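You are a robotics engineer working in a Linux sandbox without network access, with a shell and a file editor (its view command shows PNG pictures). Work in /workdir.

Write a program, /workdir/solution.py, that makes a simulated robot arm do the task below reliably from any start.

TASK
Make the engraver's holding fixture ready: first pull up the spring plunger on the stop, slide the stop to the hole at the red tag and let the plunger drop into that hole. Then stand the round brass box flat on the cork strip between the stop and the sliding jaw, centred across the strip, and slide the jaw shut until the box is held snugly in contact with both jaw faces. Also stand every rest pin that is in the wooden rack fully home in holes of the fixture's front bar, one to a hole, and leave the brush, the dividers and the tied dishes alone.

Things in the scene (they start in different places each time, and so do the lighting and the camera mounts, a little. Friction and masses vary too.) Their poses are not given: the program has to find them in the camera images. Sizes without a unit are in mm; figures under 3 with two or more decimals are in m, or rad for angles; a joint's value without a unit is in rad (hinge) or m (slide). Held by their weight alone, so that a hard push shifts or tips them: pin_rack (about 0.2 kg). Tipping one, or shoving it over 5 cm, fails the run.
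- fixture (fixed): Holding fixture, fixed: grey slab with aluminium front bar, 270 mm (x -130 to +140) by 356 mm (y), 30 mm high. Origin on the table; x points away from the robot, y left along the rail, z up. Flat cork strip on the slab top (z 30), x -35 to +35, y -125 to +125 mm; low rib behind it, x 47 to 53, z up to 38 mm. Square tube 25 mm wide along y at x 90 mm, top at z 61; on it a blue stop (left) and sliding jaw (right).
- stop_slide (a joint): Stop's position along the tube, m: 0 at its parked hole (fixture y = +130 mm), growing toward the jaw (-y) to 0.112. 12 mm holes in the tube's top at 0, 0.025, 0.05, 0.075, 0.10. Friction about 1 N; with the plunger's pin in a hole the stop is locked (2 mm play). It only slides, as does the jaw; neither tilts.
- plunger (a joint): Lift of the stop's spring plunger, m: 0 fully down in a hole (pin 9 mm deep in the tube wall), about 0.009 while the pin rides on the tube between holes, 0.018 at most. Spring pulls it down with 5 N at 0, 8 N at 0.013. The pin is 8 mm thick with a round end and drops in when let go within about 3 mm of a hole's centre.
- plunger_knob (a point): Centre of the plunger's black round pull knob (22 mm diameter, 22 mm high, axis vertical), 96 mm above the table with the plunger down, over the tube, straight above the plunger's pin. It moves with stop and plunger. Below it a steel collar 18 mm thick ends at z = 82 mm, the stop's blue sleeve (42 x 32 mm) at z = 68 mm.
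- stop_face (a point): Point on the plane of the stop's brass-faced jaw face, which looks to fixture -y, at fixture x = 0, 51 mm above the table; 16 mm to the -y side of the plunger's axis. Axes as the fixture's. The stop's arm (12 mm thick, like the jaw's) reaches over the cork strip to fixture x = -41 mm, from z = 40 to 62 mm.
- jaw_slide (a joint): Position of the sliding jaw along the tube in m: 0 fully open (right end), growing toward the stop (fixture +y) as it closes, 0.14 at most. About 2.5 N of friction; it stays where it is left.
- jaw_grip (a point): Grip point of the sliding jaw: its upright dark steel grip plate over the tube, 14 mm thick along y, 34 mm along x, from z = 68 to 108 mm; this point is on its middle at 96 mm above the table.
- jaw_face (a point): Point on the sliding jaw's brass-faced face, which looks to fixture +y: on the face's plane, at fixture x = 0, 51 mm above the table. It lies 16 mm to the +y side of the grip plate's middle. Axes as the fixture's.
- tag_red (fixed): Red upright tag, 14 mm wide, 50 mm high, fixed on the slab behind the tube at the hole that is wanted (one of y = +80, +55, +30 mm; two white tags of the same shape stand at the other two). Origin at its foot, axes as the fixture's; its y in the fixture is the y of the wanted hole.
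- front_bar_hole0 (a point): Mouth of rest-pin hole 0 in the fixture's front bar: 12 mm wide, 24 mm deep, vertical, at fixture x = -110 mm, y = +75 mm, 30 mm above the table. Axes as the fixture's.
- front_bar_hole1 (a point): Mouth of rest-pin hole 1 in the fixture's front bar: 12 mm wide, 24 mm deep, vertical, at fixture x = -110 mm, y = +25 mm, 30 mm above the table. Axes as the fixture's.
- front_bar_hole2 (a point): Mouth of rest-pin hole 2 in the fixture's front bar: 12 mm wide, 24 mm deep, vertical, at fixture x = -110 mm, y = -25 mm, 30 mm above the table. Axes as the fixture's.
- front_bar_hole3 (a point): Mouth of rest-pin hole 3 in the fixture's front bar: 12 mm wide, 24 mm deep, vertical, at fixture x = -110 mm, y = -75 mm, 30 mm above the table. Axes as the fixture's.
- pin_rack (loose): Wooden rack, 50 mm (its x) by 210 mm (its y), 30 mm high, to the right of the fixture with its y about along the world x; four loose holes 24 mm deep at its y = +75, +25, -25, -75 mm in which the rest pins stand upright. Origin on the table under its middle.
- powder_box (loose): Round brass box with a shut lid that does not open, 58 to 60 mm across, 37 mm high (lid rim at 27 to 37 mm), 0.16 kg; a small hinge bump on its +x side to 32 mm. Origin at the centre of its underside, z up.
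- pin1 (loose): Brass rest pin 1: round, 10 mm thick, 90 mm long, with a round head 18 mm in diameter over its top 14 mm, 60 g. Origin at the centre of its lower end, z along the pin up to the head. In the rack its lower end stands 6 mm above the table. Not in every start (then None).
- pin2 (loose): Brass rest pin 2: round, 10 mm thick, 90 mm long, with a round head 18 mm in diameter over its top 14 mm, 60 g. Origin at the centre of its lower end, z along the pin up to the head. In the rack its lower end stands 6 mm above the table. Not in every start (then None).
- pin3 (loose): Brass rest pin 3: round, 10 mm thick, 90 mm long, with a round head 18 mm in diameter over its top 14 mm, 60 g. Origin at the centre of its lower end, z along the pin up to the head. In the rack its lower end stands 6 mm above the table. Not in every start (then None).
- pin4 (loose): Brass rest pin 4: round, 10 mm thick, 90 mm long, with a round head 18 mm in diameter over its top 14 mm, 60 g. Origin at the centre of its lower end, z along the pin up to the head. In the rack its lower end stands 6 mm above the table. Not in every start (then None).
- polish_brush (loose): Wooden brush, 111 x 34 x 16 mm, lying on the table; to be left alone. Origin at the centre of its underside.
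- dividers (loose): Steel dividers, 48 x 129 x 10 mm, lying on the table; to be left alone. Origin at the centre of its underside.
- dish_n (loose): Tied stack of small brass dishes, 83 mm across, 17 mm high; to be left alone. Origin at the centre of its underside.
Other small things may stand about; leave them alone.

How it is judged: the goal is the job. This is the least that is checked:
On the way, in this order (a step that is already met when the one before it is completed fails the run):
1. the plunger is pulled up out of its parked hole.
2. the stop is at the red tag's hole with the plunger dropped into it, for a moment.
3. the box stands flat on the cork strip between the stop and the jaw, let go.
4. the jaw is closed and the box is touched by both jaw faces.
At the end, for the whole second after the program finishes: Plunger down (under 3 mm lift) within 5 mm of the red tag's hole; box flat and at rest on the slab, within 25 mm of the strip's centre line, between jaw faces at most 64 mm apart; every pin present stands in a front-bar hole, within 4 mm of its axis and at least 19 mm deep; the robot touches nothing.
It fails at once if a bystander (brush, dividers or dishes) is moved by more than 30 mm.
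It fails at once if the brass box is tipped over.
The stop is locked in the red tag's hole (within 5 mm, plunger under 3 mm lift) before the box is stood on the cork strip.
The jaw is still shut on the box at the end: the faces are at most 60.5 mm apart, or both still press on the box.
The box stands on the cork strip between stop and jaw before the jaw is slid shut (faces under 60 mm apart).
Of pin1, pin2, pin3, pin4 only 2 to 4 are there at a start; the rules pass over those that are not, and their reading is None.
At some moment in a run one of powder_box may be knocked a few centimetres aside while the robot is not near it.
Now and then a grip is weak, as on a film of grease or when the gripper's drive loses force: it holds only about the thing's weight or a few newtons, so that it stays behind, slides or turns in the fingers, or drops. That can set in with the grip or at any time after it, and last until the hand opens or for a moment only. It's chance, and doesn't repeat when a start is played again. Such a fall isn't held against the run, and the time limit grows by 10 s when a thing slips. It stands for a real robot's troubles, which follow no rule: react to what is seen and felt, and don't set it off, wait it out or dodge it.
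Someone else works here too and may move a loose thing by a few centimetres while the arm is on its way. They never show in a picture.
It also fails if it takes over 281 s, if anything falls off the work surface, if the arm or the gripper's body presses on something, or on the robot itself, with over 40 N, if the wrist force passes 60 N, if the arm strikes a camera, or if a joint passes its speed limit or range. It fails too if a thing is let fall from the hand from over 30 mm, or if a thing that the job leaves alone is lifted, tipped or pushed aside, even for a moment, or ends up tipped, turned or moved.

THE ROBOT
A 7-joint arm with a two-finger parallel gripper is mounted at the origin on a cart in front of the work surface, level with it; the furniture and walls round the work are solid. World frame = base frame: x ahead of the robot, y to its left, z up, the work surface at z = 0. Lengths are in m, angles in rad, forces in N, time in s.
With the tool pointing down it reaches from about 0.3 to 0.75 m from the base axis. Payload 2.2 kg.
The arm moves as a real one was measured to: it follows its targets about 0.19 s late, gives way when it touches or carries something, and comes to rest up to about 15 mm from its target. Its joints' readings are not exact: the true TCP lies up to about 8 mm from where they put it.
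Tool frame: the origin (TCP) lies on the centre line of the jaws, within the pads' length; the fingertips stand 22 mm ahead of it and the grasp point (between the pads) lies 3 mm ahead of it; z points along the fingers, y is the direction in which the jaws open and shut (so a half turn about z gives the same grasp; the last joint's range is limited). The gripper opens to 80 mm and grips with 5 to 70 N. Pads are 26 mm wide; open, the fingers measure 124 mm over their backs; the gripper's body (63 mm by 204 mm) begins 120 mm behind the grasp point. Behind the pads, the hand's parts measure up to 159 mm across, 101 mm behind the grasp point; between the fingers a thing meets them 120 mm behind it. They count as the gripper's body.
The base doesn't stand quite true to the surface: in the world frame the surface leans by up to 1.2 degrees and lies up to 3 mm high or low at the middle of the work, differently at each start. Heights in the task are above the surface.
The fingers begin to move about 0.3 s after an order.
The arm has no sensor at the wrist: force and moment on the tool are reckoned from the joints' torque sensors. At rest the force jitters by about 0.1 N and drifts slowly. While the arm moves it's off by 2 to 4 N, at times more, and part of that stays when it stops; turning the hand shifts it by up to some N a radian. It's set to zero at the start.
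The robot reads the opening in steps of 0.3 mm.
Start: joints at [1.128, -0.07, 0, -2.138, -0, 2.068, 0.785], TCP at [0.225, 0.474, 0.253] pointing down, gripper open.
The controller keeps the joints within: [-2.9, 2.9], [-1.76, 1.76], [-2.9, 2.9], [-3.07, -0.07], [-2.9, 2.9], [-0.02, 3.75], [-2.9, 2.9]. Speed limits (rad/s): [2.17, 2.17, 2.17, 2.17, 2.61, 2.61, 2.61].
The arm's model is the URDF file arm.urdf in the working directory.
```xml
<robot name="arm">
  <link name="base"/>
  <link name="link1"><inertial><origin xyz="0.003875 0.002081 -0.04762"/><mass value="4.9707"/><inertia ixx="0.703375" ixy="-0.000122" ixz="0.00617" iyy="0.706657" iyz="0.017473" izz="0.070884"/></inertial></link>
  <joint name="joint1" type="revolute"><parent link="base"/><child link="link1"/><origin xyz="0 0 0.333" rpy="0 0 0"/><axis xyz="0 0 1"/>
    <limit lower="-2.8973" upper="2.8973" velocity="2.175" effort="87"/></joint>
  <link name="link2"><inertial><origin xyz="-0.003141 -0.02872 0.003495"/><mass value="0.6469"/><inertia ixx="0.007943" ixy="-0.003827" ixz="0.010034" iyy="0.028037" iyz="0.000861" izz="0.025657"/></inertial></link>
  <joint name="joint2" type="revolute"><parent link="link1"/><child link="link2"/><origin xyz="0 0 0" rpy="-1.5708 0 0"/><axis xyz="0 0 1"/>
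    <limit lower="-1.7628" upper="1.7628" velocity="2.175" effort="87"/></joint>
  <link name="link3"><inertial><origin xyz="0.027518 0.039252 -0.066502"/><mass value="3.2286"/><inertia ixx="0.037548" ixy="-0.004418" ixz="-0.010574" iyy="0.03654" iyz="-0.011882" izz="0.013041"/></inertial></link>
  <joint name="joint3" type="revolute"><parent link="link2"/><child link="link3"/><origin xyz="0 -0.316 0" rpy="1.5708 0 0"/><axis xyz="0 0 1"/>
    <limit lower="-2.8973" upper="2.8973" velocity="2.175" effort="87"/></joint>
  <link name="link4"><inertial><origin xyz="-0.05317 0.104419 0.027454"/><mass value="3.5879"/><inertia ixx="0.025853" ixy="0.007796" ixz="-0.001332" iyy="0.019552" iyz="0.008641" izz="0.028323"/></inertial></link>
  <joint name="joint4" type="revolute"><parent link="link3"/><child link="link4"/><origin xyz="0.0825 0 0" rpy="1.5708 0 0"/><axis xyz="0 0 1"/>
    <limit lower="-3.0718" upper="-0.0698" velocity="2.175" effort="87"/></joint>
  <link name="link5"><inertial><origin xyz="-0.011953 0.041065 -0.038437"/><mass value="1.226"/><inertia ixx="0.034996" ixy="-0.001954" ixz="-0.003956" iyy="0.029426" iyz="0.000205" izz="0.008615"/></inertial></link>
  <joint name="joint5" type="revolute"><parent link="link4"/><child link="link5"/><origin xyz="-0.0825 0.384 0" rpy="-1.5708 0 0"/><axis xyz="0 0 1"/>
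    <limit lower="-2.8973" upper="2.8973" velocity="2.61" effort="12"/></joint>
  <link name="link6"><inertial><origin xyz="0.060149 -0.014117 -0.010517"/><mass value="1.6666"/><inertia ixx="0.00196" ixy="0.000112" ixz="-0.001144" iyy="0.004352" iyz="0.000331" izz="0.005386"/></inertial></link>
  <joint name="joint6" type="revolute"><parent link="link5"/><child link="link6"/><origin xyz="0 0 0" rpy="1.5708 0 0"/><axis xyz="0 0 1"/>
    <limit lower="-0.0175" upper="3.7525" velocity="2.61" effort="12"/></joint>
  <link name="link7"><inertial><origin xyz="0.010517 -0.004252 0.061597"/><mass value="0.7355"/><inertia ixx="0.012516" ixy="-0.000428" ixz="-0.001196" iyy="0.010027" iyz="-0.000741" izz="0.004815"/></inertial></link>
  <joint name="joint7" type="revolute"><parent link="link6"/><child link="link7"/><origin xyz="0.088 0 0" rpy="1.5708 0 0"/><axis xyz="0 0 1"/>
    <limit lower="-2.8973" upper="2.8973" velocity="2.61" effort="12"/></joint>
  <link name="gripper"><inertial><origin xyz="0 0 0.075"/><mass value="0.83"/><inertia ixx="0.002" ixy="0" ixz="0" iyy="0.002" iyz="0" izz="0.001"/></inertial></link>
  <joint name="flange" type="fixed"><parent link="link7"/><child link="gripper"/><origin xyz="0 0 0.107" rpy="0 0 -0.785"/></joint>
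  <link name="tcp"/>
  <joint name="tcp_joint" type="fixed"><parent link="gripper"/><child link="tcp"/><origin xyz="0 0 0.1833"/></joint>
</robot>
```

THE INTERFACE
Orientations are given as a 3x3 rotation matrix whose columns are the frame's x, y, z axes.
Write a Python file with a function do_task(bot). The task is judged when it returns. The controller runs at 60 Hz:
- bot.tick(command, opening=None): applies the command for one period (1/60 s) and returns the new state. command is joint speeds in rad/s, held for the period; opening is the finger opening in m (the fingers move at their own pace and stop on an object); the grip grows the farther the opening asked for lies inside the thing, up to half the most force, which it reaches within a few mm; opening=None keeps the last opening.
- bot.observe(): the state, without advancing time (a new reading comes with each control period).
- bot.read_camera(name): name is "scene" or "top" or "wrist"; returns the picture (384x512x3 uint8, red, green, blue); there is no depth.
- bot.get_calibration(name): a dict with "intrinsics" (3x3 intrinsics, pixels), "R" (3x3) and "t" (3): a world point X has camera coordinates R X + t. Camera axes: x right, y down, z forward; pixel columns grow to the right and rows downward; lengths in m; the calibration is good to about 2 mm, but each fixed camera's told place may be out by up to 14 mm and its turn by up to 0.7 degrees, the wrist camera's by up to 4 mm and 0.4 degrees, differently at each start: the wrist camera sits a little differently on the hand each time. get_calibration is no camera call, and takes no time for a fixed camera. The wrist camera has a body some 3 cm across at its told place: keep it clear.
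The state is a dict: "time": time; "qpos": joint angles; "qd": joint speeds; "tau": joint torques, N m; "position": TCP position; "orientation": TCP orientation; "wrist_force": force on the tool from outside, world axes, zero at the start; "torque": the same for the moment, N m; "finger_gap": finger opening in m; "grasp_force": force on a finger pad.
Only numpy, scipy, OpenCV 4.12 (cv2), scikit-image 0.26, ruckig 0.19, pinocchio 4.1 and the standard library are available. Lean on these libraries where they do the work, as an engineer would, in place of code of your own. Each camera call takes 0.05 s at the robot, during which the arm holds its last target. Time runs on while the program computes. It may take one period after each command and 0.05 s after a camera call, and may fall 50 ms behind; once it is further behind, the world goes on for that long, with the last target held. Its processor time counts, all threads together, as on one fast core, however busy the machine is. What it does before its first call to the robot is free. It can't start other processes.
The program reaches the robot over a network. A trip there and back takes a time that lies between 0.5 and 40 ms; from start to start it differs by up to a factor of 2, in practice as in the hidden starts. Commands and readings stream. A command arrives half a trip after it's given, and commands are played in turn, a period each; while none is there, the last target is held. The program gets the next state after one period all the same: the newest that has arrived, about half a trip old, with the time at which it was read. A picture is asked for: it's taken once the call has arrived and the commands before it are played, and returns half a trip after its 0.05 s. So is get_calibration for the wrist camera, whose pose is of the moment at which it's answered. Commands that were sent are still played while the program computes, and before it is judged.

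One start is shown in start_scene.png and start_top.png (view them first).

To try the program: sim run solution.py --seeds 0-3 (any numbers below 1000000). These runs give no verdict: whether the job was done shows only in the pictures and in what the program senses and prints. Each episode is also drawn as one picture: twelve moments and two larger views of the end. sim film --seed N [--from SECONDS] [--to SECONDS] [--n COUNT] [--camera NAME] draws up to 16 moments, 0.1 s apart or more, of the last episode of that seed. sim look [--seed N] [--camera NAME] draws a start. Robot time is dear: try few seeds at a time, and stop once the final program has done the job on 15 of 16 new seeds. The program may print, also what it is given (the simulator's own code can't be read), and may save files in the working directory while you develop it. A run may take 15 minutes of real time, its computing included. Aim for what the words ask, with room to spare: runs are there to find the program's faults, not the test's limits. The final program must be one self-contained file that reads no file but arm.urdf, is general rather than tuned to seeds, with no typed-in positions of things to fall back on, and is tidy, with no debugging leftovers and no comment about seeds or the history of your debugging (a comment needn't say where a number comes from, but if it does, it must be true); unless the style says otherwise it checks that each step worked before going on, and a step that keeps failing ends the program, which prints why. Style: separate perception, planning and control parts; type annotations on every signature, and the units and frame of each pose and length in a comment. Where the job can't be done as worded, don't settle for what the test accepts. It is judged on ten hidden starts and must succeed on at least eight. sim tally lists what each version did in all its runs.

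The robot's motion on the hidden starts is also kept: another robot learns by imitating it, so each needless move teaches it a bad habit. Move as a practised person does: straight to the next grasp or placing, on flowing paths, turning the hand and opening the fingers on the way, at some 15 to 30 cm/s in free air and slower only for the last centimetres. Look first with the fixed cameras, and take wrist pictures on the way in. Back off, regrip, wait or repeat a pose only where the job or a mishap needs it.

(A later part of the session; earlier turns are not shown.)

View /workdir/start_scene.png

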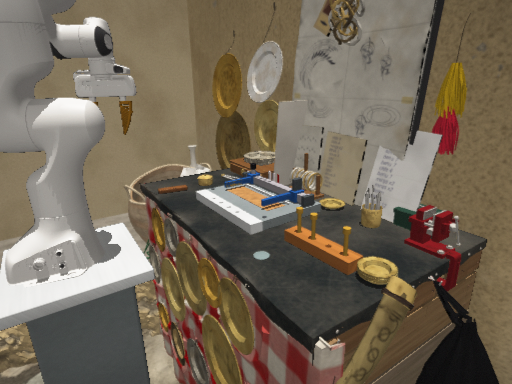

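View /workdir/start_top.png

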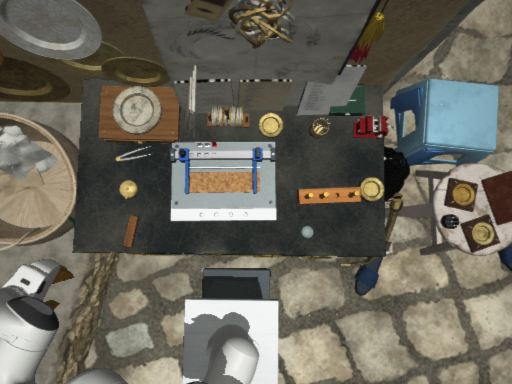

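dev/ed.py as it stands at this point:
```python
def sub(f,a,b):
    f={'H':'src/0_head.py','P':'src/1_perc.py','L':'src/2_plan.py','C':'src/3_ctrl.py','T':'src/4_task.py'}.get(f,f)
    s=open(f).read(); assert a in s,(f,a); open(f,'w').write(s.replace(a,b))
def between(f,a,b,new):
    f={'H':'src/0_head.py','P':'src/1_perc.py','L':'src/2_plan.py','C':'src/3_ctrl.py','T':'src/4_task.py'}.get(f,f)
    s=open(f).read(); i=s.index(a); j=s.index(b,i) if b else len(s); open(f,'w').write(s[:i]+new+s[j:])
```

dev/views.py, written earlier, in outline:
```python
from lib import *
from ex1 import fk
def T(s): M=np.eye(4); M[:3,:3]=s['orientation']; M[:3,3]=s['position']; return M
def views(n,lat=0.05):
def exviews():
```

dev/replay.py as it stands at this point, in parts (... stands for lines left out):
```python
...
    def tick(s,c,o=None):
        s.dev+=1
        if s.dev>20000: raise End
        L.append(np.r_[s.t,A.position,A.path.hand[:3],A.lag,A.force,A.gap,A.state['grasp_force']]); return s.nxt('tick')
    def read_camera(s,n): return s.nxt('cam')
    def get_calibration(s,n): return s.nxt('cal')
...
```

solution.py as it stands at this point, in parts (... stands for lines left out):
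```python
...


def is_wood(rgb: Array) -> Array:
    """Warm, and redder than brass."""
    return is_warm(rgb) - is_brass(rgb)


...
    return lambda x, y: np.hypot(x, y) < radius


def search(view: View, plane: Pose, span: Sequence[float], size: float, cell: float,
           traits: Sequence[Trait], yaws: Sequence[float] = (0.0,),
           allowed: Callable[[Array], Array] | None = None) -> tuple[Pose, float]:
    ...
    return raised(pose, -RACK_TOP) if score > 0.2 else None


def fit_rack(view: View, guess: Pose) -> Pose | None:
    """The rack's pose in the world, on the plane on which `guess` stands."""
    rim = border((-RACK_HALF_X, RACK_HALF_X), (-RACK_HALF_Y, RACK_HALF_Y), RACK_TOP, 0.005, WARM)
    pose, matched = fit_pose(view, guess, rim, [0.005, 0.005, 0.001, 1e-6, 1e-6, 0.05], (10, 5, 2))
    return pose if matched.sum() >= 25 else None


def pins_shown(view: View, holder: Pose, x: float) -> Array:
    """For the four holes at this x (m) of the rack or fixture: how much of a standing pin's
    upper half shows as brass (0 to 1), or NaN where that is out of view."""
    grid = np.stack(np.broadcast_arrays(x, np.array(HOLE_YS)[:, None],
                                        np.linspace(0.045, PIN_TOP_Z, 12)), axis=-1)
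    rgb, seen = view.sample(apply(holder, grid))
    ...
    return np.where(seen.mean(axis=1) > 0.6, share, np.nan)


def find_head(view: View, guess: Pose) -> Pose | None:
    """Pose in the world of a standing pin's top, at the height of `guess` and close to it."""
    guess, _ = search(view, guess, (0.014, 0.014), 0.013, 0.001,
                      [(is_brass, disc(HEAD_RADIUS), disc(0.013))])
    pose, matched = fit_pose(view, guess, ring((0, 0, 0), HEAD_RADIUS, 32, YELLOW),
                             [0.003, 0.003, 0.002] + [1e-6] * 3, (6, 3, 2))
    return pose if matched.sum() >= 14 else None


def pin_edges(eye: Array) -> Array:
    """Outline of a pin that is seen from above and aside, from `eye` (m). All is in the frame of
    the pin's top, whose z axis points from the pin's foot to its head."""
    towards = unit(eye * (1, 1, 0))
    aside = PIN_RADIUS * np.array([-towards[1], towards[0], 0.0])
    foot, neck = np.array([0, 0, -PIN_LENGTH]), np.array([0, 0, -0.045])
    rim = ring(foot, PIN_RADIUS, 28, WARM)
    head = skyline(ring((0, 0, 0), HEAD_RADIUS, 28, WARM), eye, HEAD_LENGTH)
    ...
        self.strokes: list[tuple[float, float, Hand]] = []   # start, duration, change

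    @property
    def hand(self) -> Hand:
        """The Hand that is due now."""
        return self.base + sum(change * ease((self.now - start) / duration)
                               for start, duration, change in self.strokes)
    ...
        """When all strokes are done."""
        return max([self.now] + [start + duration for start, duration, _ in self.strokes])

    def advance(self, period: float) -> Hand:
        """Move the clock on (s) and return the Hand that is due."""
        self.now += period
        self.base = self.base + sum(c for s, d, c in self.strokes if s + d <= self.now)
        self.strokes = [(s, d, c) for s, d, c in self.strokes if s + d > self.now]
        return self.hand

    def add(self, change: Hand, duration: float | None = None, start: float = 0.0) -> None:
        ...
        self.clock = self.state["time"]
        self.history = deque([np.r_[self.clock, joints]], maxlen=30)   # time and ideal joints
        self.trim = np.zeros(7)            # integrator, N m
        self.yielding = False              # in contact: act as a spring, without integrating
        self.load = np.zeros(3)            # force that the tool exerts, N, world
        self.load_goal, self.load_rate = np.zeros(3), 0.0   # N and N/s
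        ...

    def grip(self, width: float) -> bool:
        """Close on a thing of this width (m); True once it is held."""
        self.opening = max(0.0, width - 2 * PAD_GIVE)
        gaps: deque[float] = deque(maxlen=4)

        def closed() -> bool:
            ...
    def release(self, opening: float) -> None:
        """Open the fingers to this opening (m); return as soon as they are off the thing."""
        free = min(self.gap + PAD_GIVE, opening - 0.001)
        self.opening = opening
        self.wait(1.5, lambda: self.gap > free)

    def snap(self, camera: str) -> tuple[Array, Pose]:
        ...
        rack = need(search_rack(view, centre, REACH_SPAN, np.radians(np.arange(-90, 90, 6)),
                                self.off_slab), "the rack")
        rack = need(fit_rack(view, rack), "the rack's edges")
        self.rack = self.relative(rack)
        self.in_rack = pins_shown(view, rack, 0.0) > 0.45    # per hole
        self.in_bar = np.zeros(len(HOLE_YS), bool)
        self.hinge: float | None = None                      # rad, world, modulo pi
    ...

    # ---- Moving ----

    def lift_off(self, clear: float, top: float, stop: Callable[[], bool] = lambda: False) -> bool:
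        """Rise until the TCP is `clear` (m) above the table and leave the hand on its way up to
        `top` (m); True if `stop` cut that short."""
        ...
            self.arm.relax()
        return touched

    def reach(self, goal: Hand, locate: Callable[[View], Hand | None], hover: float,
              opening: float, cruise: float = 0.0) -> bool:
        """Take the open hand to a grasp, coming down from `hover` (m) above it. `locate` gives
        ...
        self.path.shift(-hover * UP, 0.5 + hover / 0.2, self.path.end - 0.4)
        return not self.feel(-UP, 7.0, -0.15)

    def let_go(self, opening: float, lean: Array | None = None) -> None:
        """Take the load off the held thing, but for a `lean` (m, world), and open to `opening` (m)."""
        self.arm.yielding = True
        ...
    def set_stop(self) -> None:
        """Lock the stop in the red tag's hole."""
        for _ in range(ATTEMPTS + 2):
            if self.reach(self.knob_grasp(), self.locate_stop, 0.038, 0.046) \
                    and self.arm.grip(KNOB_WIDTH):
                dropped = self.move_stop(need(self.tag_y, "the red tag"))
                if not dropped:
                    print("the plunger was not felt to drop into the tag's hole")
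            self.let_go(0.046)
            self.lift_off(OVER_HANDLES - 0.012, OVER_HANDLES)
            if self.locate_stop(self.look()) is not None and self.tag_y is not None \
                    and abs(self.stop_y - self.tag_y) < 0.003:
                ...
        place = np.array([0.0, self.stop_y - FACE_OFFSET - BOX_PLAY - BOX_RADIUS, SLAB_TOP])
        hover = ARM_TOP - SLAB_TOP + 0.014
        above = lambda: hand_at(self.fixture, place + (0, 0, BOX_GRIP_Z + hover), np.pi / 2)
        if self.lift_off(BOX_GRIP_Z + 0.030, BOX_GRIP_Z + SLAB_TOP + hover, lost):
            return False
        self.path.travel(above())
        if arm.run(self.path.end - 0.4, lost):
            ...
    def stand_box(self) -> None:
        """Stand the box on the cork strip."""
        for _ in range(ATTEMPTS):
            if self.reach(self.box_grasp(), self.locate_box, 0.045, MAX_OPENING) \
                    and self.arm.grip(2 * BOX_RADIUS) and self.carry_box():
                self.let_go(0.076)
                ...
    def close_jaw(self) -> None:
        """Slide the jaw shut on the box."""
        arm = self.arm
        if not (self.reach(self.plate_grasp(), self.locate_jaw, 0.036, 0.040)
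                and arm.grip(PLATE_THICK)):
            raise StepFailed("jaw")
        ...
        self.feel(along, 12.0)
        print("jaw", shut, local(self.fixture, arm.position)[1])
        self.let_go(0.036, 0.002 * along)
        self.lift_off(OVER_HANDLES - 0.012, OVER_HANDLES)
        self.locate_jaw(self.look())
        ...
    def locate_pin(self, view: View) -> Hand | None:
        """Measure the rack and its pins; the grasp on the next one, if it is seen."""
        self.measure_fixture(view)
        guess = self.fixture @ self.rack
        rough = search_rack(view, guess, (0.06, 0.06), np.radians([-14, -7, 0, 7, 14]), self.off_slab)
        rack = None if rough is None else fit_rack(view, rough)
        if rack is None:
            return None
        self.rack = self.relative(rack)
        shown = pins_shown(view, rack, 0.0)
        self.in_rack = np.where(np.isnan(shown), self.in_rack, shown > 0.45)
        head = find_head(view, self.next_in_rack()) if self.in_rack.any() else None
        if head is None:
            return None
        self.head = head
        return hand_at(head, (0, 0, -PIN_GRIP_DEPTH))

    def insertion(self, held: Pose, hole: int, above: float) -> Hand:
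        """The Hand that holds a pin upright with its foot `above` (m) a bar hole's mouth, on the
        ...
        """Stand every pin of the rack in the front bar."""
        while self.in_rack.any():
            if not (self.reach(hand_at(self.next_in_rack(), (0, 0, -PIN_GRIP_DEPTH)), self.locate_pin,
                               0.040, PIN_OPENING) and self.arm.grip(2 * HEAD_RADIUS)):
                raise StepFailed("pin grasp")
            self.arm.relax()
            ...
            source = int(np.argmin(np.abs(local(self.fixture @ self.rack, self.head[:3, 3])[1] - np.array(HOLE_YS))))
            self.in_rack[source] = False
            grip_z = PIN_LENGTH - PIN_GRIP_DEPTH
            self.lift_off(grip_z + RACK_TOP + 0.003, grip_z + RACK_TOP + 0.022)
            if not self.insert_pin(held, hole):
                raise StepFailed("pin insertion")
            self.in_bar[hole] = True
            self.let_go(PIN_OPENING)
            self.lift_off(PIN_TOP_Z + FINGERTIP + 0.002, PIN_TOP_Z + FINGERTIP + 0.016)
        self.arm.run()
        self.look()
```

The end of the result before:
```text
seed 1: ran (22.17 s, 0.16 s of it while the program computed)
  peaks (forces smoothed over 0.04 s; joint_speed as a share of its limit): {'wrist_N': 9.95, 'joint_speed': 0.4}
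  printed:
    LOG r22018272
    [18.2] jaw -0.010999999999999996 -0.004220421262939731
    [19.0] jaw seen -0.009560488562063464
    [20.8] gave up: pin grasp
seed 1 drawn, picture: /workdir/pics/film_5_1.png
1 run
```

```bash
cd /workdir; python dev/replay.py r22018272 6 30
```

View /workdir/v0.png

View /workdir/p.png

```text
#0 t=0.10 speed 0.001
      search_fixture [535.0, 0.0, 0.0, 0.0, 0.0, 0.0] 74ms
      fit_fixture [536.7, -0.0, -0.0, 0.0, 0.0, -1.14] 305/336 10ms
      find_tag 0.08 0ms
      find_slider -0.12686531964220668 27/27 7ms
      search_box [500.0, 375.0, 0.0, 0.0, 0.0, 0.0] 21ms
      search_rack [535.0, -305.0, 0.0, 0.0, -0.0, -6.0] 44ms
      fit_rack [534.9, -306.7, -0.4, 0.0, 0.0, -5.81] 103/104 7ms
      pins_shown [0.931  0.9453 0.8913 0.8694] 0ms
#1 t=2.21 speed 0.286
      search_fixture [556.2, -25.4, -0.0, 0.0, 0.0, -1.14] 16ms
      fit_fixture [555.4, -22.1, 4.8, -0.58, 0.95, -1.06] 145/166 11ms
      find_tag 0.08 0ms
      find_slider 0.13044886045037118 25/25 7ms
#2 t=2.76 speed 0.185
      fit_fixture [552.4, -19.0, 3.6, -0.65, 1.08, -0.62] 88/101 9ms
      find_tag 0.08 0ms
      find_slider 0.1296262114304693 42/54 8ms
#3 t=6.96 speed 0.119
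      fit_fixture [550.9, -18.6, 3.2, -0.49, 1.3, -0.47] 67/91 9ms
      find_tag 0.08 0ms
      find_slider 0.07934457557037894 28/45 8ms
#4 t=8.04 speed 0.323
      search_box [515.7, 359.0, 0.9, -0.47, 1.3, 0.68] 5ms
      fit_box [515.6, 359.5, 0.9, -0.47, 1.3, 0.68] 39/43 6ms
      find_hinge 0.3782547819474692 1ms
#5 t=8.59 speed 0.173
      search_box [518.5, 362.5, 0.8, -0.47, 1.3, 0.68] 3ms
      fit_box [516.7, 361.5, 0.8, -0.47, 1.3, 0.68] 58/62 6ms
#6 t=11.82 speed 0.147
      fit_fixture [552.4, -22.4, 2.9, -0.99, 0.83, -0.64] 138/178 11ms
#7 t=14.59 speed 0.194
      fit_fixture [549.3, -24.3, -0.0, -1.18, 1.04, -0.71] 206/254 12ms
      find_slider -0.12754663279728282 18/18 8ms
#8 t=15.14 speed 0.086
      fit_fixture [548.3, -21.8, 0.6, -1.08, 1.31, -0.69] 100/138 9ms
      find_slider -0.1285668289505434 27/27 8ms
jaw -0.010999999999999996 -0.004220421262939731
#9 t=19.05 speed 0.115
      fit_fixture [550.3, -18.5, 1.3, -1.21, 0.9, -0.54] 77/113 9ms
      find_slider -0.009560488562063464 20/22 6ms
jaw seen -0.009560488562063464
#10 t=19.75 speed 0.295
      fit_fixture [549.7, -21.4, 0.4, -1.11, 0.83, -0.58] 118/169 10ms
      search_rack [563.7, -299.1, 5.2, -1.15, 0.79, -5.25] 30ms
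      fit_rack [554.7, -298.3, 5.4, -1.15, 0.79, -5.3] 28/38 7ms
      pins_shown [   nan 0.4614    nan    nan] 0ms
      find_head None 9/20 5ms
#11 t=20.30 speed 0.180
      fit_fixture [547.3, -24.6, -2.3, -1.2, 1.1, -0.62] 133/162 10ms
      search_rack [559.7, -327.3, 3.6, -1.25, 1.05, -5.34] 31ms
      fit_rack [548.9, -333.9, 5.0, -1.25, 1.05, -5.36] 80/91 7ms
      pins_shown [   nan 0.8188 0.7439 0.8711] 0ms
      find_head None 8/20 6ms
#12 t=20.50 speed 0.040
      fit_fixture [546.8, -25.2, -2.9, -1.33, 1.22, -0.65] 141/156 10ms
      search_rack [558.7, -330.5, 4.7, -1.38, 1.17, -5.39] 31ms
      fit_rack [548.2, -334.4, 4.5, -1.38, 1.17, -5.39] 79/96 7ms
      pins_shown [0.8627 0.8188 0.7187 0.8062] 0ms
      find_head None 10/21 6ms
#13 t=20.55 speed 0.023
      fit_fixture [546.7, -25.2, -3.1, -1.4, 1.29, -0.63] 138/157 10ms
      search_rack [558.6, -330.5, 4.4, -1.46, 1.24, -5.38] 31ms
      fit_rack [548.2, -334.5, 4.6, -1.46, 1.24, -5.42] 76/93 6ms
      pins_shown [0.8602 0.8027 0.7383 0.8492] 0ms
      find_head None 11/26 6ms
#14 t=20.80 speed 0.003
      fit_fixture [546.7, -25.4, -3.1, -1.43, 1.3, -0.66] 138/156 9ms
      search_rack [558.5, -330.7, 4.4, -1.48, 1.24, -5.45] 30ms
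      fit_rack [547.9, -334.8, 4.2, -1.48, 1.24, -5.36] 77/94 7ms
      pins_shown [0.8646 0.7953 0.7416 0.829 ] 0ms
      find_head None 13/26 6ms
gave up: pin grasp
```

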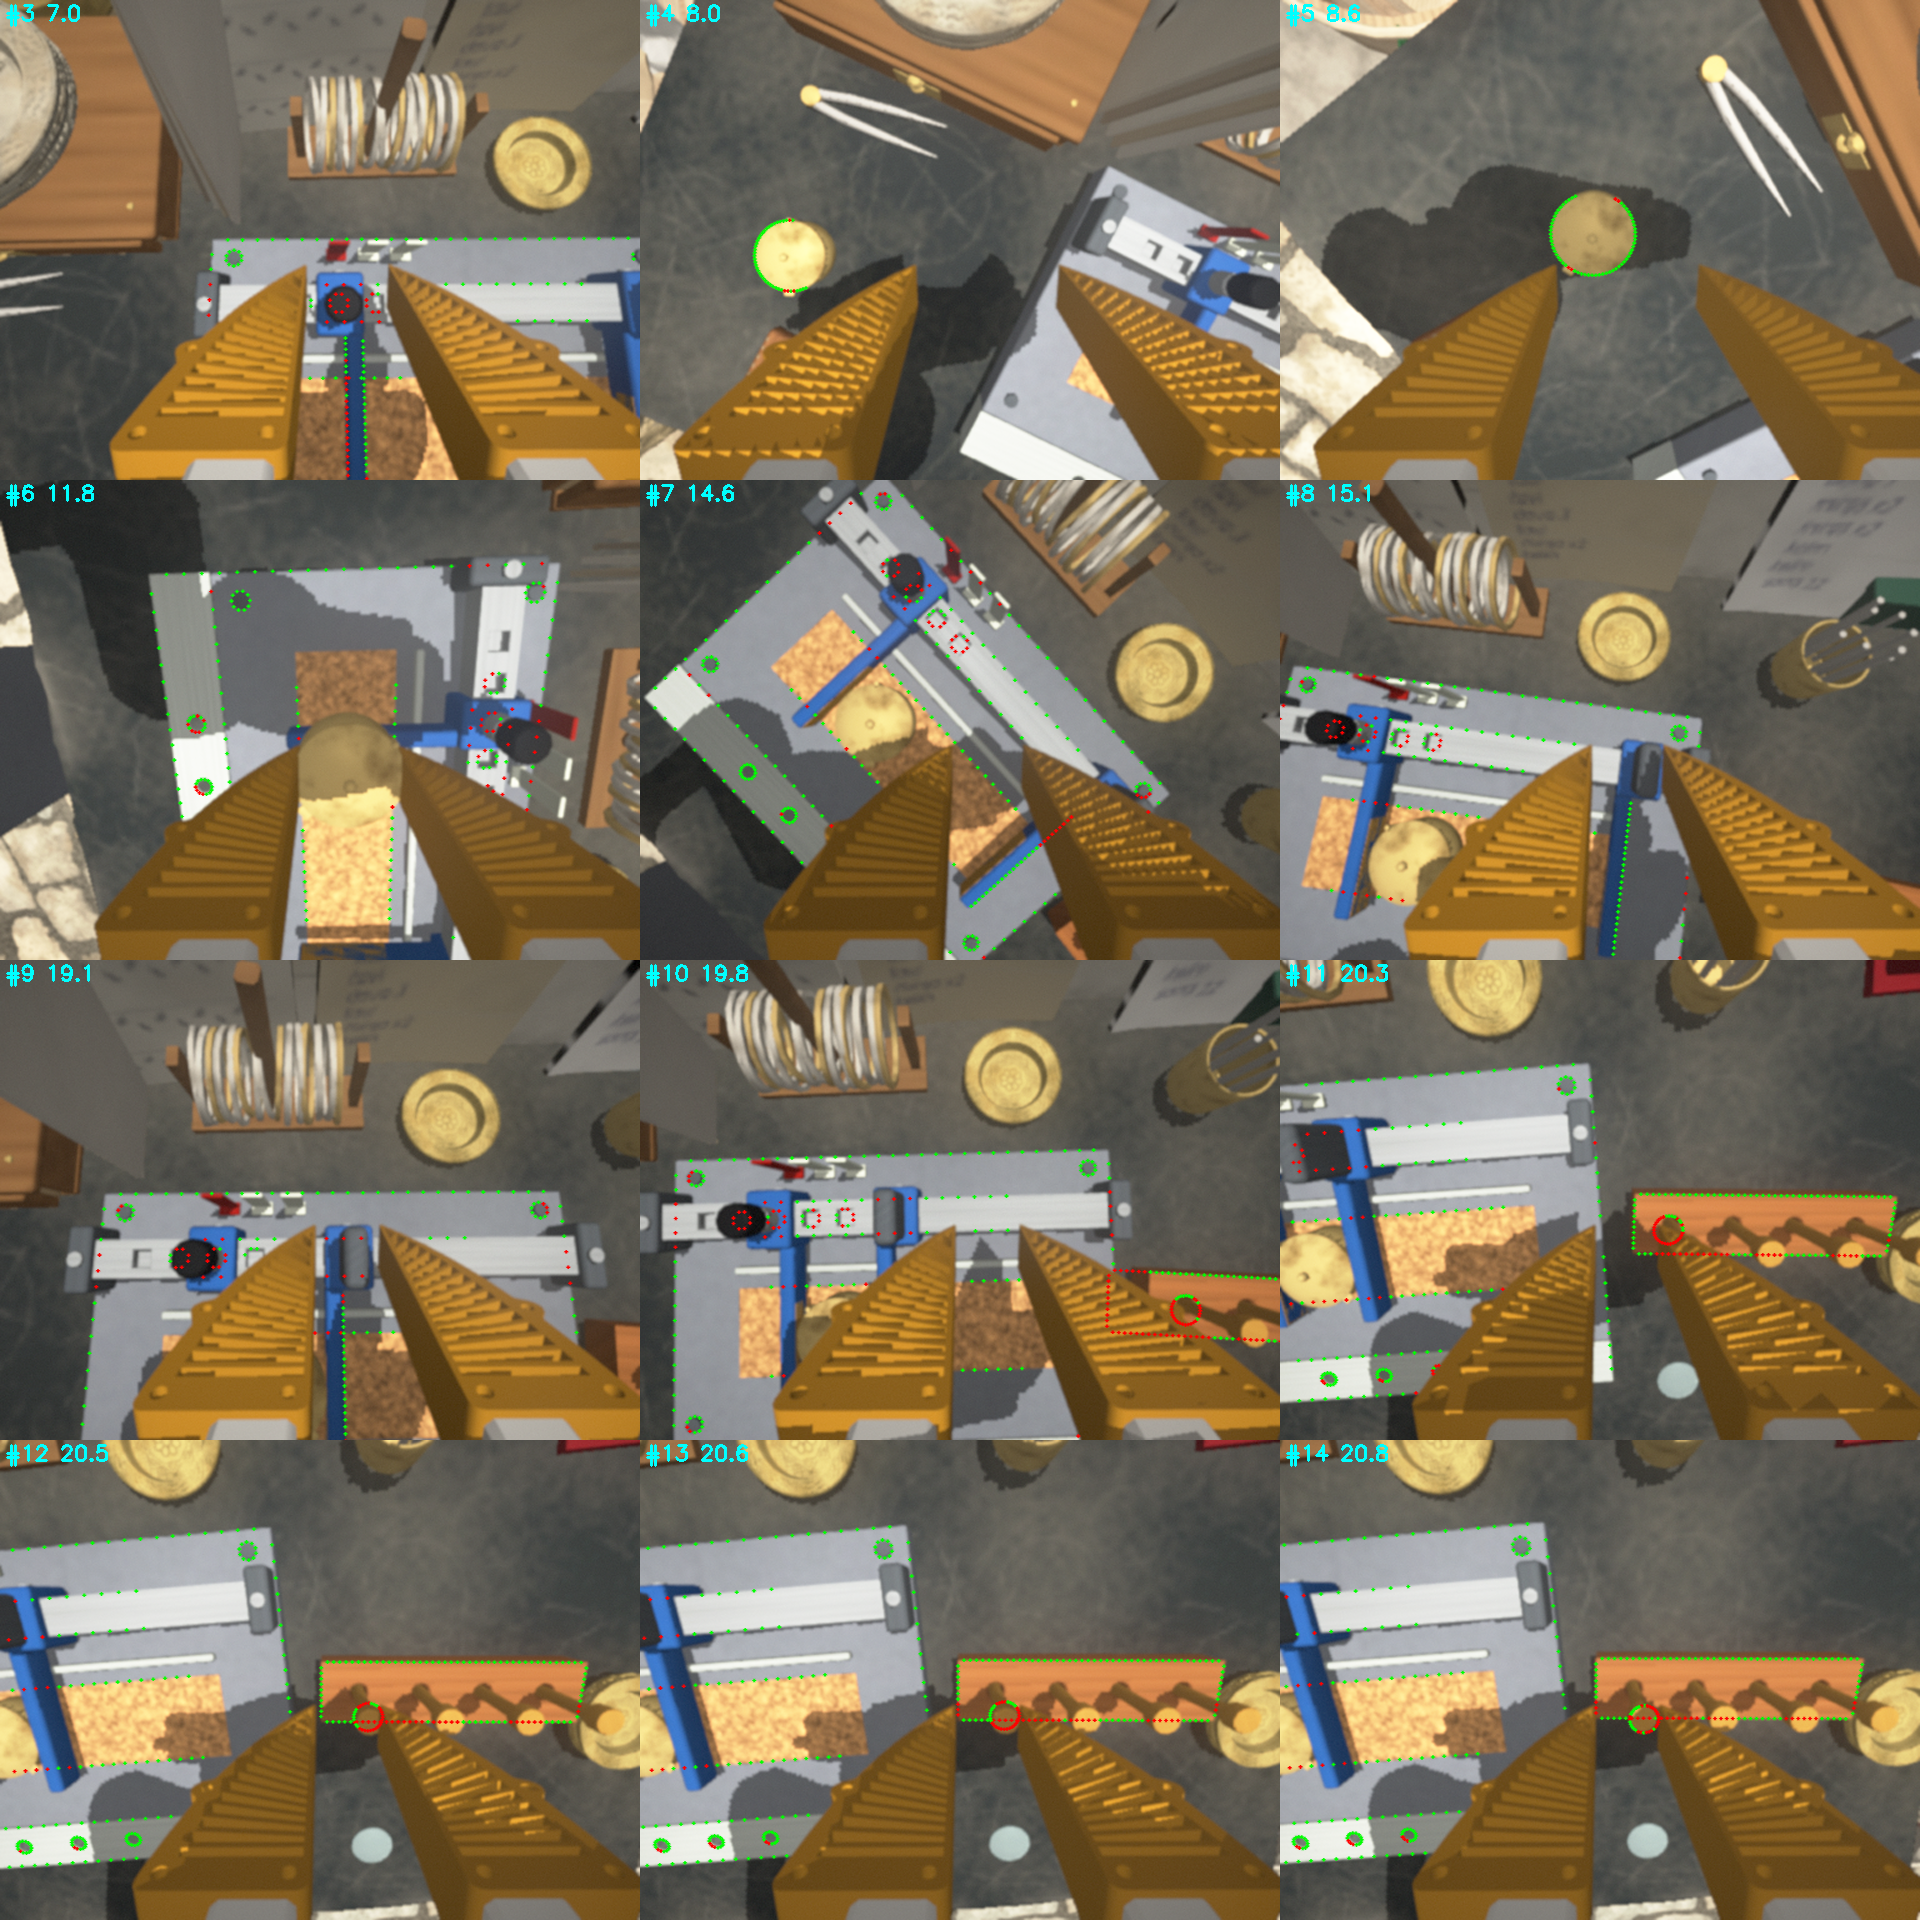

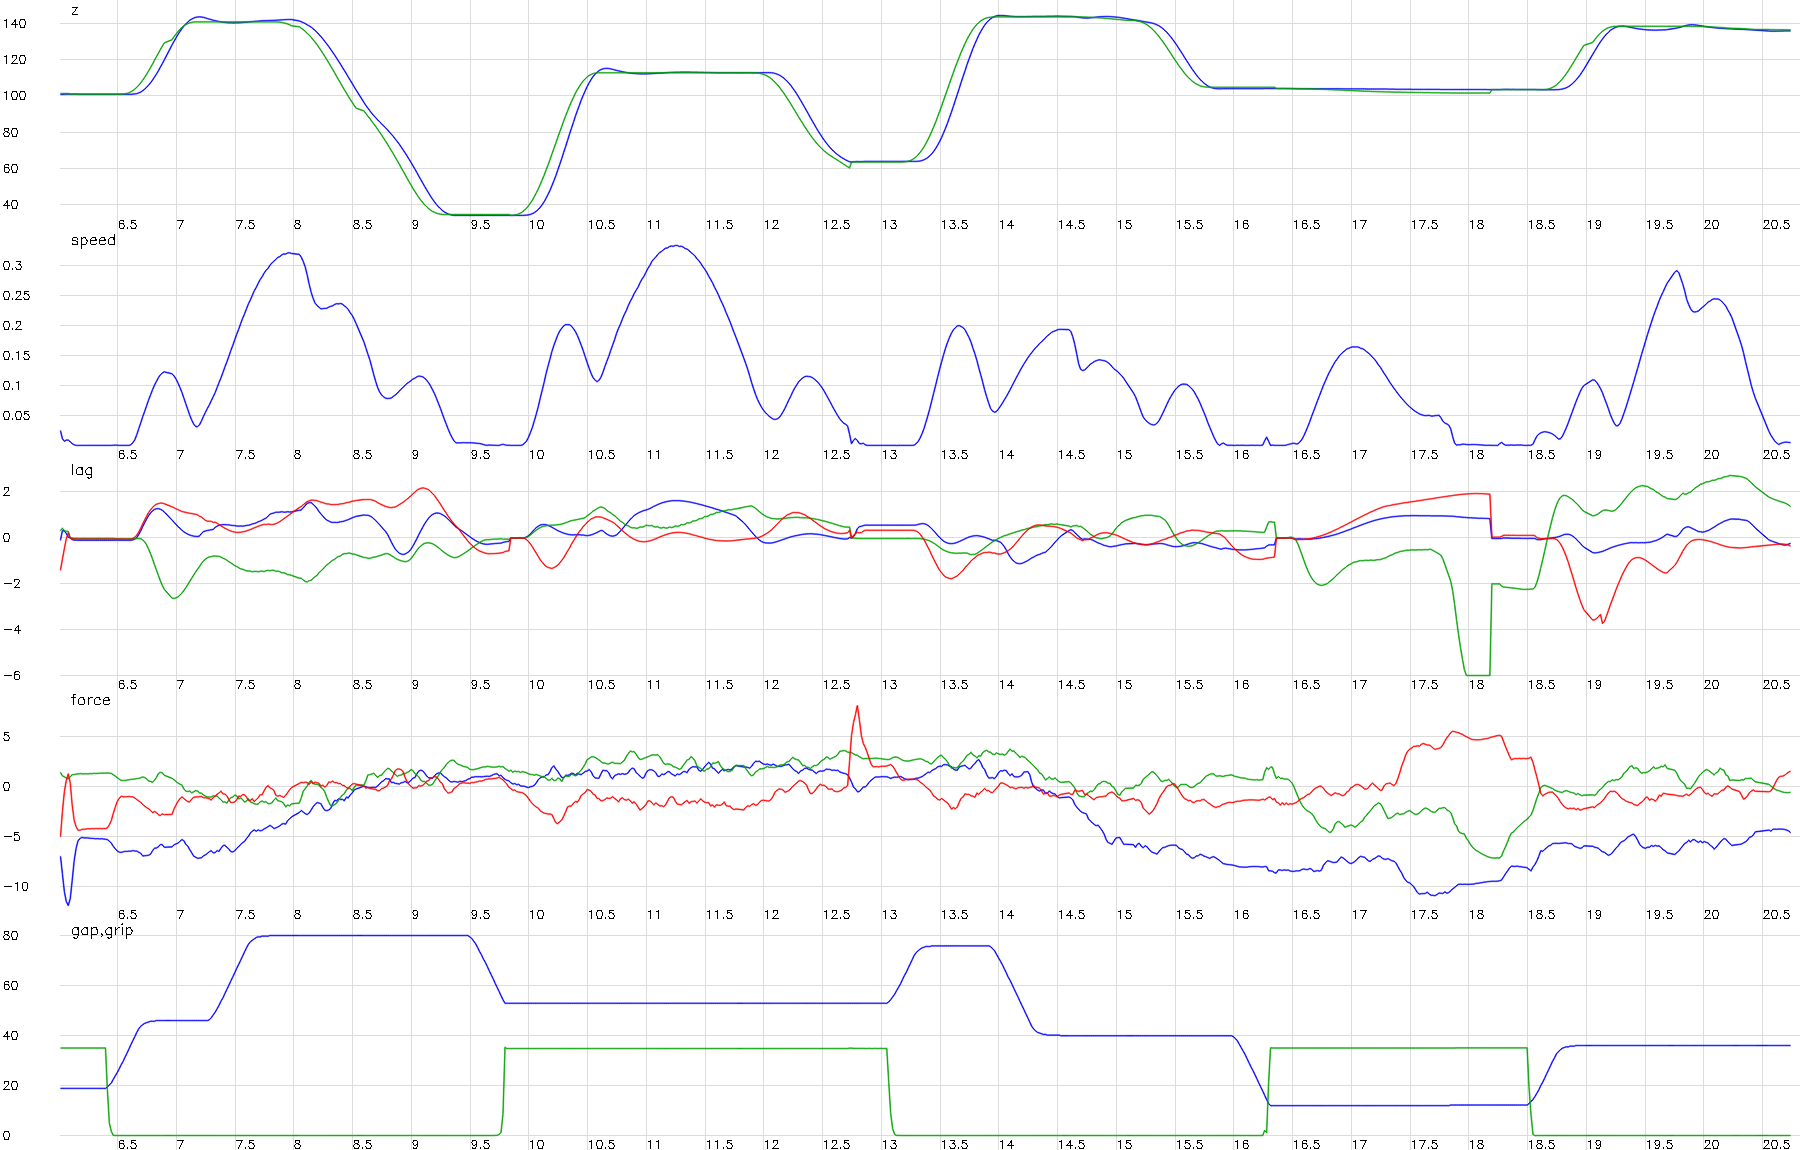

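```bash
cd /workdir; PYTHONPATH=dev:$PYTHONPATH python - <<'E'
from ed import *
sub('P','''    """Warm, and redder than brass."""
    return is_warm(rgb) - is_brass(rgb)''','''    """Warm, and the more so the redder."""
    return is_warm(rgb) - 0.5 * is_brass(rgb)''')
sub('P','''def search(view''','''def band(start: Array, end: Array, radius: float) -> Region:
    """Everything within `radius` of the line between two points (m, a thing's frame)."""
    dx, dy = end[0] - start[0], end[1] - start[1]

    def inside(x: Array, y: Array) -> Array:
        x, y = x - start[0], y - start[1]
        share = np.clip((x * dx + y * dy) / (dx * dx + dy * dy + 1e-12), 0.0, 1.0)
        return np.hypot(x - share * dx, y - share * dy) < radius

    return inside


def either(first: Region, second: Region) -> Region:
    """Two regions together."""
    return lambda x, y: first(x, y) | second(x, y)


def search(view''')
between('P',"def fit_rack","def pins_shown",'''def fit_rack(view: View, guess: Pose) -> Pose | None:
    """The rack's pose in the world, near `guess` and on its plane; None unless both long sides
    and an end are seen there."""
    rim = border((-RACK_HALF_X, RACK_HALF_X), (-RACK_HALF_Y, RACK_HALF_Y), RACK_TOP, 0.005, WARM)
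    pose, matched = fit_pose(view, guess, rim, [0.005, 0.005, 0.001, 1e-6, 1e-6, 0.05], (10, 5, 2))
    ends, left, right = (matched[side].sum() for side in
                         (rim[:, 3] != 0, rim[:, 4] > 0, rim[:, 4] < 0))
    return pose if ends >= 5 and min(left, right) >= 6 and left + right >= 30 else None


''')
between('P',"def find_head","def pin_edges",'''def find_head(view: View, guess: Pose) -> Pose | None:
    """Pose in the world of a standing pin's top, at the height of `guess` and close to it."""
    eye = local(guess, view.eye)
    neck, waist = (eye * depth / (eye[2] + depth) for depth in (HEAD_LENGTH, 0.055))

    def outline(margin: float) -> Region:
        return either(band(np.zeros(2), neck, 0.97 * HEAD_RADIUS + margin),
                      band(neck, waist, 0.85 * PIN_RADIUS + margin))

    pose, score = search(view, guess, (0.015, 0.015), 0.022, 0.0007,
                         [(is_brass, outline(0.0), outline(0.003))])
    return pose if score > 0.4 and view.shows(view.project(pose[None, :3, 3]))[0] else None


''')
sub('L','''    def advance(self''','''    def time_at_height(self, z: float) -> float:
        """When the hand first gets up to this world height (m), or else the path's end."""
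        times = np.arange(self.now, self.end, 0.02)
        return next((time for time in times if self.at(time)[2] >= z), self.end)

    def advance(self''')
between('L','''    @property
    def hand(self)''','''    @property
    def goal''','')
sub('L','''    def time_at_height''','''    def at(self, time: float) -> Hand:
        """The Hand that is due now or later."""
        return self.base + sum(change * ease((time - start) / duration)
                               for start, duration, change in self.strokes)

    def time_at_height''')
sub('L',"return self.hand","return self.at(self.now)")
sub('dev/replay.py',"A.path.hand","A.path.at(A.path.now)")
between('T',"    def lift_off","    def feel",'''    def lift_off(self, clear: float, top: float, early: float = 0.2) -> None:
        """Start straight up to a TCP height `top` (m) above the table. Return `early` (s) before
        the height `clear` (m) is passed, so that the next stroke gathers way meanwhile."""
        self.arm.yielding = False
        self.path.shift(self.fixture[:3, 2] * max(0.0, self.height(top) - self.path.goal[2]))
        self.arm.run(self.path.time_at_height(self.height(clear)) - early)

''')
between('T',"    def reach(","    def let_go",'''    def reach(self, goal: Hand, locate: Callable[[View], Hand | None], hover: Sequence[float],
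              opening: float, cruise: float = 0.0) -> bool:
        """Take the open hand to a grasp, coming in from the offset `hover` (m, world). `locate`
        gives the grasp anew from the pictures taken on the way. False if it finds none or the
        fingers land on something."""
        offset = np.r_[hover, 0.0, 0.0, 0.0]
        self.arm.opening = opening
        self.path.travel(goal + offset, cruise)
        for lead in (0.75, 0.35, 0.15, 0.0, -0.2):
            self.arm.run(self.path.end - lead)
            grasp = locate(self.look())
            if grasp is not None:
                change = grasp + offset - self.path.goal
                self.path.steer(grasp + offset)
                if lead < 0.5 and np.linalg.norm(change[:3]) < 0.010:
                    break
        else:
            return False
        self.path.add(-offset, 0.5 + np.linalg.norm(offset) / 0.2, self.path.end - 0.4)
        return not self.feel(-UP, 7.0, -0.2)

''')
sub('T',"self.locate_stop, 0.038, 0.046","self.locate_stop, (0, 0, 0.038), 0.046")
sub('T',"self.locate_box, 0.045, MAX","self.locate_box, (0, 0, 0.045), MAX")
sub('T',"self.locate_jaw, 0.036, 0.040","self.locate_jaw, (0, 0, 0.036), 0.040")
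sub('T',"0.040, PIN_OPENING)","(-0.016, 0, 0.042), PIN_OPENING)")
sub('T','''        if self.lift_off(BOX_GRIP_Z + 0.030, BOX_GRIP_Z + SLAB_TOP + hover, lost):
''','''        self.lift_off(BOX_GRIP_Z + 0.030, BOX_GRIP_Z + SLAB_TOP + hover, 0.1)
        if lost():
''')
sub('T',"self.lift_off(OVER_HANDLES - 0.012, OVER_HANDLES)","self.lift_off(OVER_HANDLES - 0.008, OVER_HANDLES + 0.01)")
sub('T',"grip_z + RACK_TOP + 0.022)","grip_z + RACK_TOP + 0.025, 0.1)")
sub('T',"PIN_TOP_Z + FINGERTIP + 0.016)","PIN_TOP_Z + FINGERTIP + 0.022, 0.15)")
between('T',"        guess = self.fixture @ self.rack\n","        self.rack = self.relative(rack)\n        shown",'''        guess = self.fixture @ self.rack
        rack = fit_rack(view, guess)
        if rack is None:
            rough = search_rack(view, guess, (0.06, 0.06), np.radians([-16, -8, 0, 8, 16]),
                                self.off_slab)
            rack = None if rough is None else fit_rack(view, rough)
        if rack is None:
            return None
''')
sub('T',"        if head is None:\n            return None\n        self.head = head\n","        if head is None:\n            head = self.next_in_rack()\n            print('no head')\n        self.head = head\n")
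sub('C',"        self.opening = max(0.0, width - 2 * PAD_GIVE)\n","        self.opening, self.free_trim = max(0.0, width - 2 * PAD_GIVE), self.trim\n")
sub('C',"        self.opening = opening\n","        self.opening, self.trim = opening, self.free_trim\n")
sub('C',"        self.yielding = False  ","        self.free_trim = self.trim         # the same before the last grip\n        self.yielding = False  ")
E
cat > dev/t3.py <<'E'
import sys; sys.path.insert(0,'dev')
from views import *
V=views('r22018272'); E=exviews(); R=S.make_pose((.548,-.3345,.0045),np.radians([-1.4,1.2,-5.4])); o=[]
for v in V[10:15]+[E['rack0'],E['rack1'],E['rack2']]:
    r=S.search_rack(v,R,(.06,.06),[0],None); print(pp(r)); r=S.fit_rack(v,r); print('  ',pp(r)); z=draw(v,[],4)
    if r is None: continue
    for y in S.HOLE_YS:
        t=time.time(); h=S.find_head(v,r@S.make_pose((0,y,.096))); print('     ',None if h is None else S.local(r,h[:3,3])*1e3,round(time.time()-t,3))
        if h is not None:
            for p in v.project(S.apply(h,S.ring((0,0,0),.009,24,S.WARM)[:,:3])): cv2.circle(z,tuple((p*4+1.5).astype(int)),1,(0,255,0),-1)
    o.append(np.hstack([z[600:1000,1000:1900],cv2.resize((S.is_brass(v.rgb)*255).astype('u1'),None,fx=4,fy=4)[600:1000,1000:1900,None].repeat(3,2)]))
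cv2.imwrite('m.png',np.vstack(o[1::2]+o[-2:-1]))
E
python dev/t3.py
```

View /workdir/m.png

```text
[563.6, -275.7, 2.8, -1.4, 1.2, -5.4]
   None
[558.4, -330.5, 4.2, -1.4, 1.2, -5.4]
   [548.8, -334.0, 4.8, -1.4, 1.2, -5.32]
      None 0.008
      [-1.4 23.6 96. ] 0.008
      [ -1.4 -26.4  96. ] 0.007
      None 0.007
[558.4, -330.5, 4.2, -1.4, 1.2, -5.4]
   [548.2, -334.5, 4.4, -1.4, 1.2, -5.39]
      [-1.4 75.  96. ] 0.01
      [-0.7 23.6 96. ] 0.01
      [ -1.4 -26.4  96. ] 0.007
      None 0.008
[558.4, -330.5, 4.2, -1.4, 1.2, -5.4]
   [548.2, -334.5, 4.6, -1.4, 1.2, -5.44]
      [-1.4 75.  96. ] 0.008
      [-0.7 23.6 96. ] 0.008
      [ -1.4 -26.4  96. ] 0.009
      None 0.008
[558.4, -330.5, 4.2, -1.4, 1.2, -5.4]
   [548.0, -334.7, 4.3, -1.4, 1.2, -5.38]
      [-1.4 75.  96. ] 0.008
      [-0.7 24.3 96. ] 0.009
      [ -1.4 -26.4  96. ] 0.008
      None 0.007
[553.4, -330.0, 4.3, -1.4, 1.2, -5.4]
   [547.6, -335.6, 4.9, -1.4, 1.2, -5.51]
      [-0.7 75.  96. ] 0.009
      [-1.4 23.6 96. ] 0.008
      [ -0.7 -25.7  96. ] 0.008
      None 0.008
[553.4, -330.0, 4.3, -1.4, 1.2, -5.4]
   [548.2, -334.2, 4.6, -1.4, 1.2, -5.36]
      [-1.4 74.3 96. ] 0.009
      [-0.7 24.3 96. ] 0.008
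      [ -0.7 -25.7  96. ] 0.007
      None 0.007
[544.0, -324.1, 4.3, -1.4, 1.2, -5.4]
   [548.4, -334.0, 5.5, -1.4, 1.2, -5.38]
      [-0.7 75.  96. ] 0.008
      [-0.7 24.3 96. ] 0.008
      [ -0.7 -26.4  96. ] 0.008
      None 0.007
```

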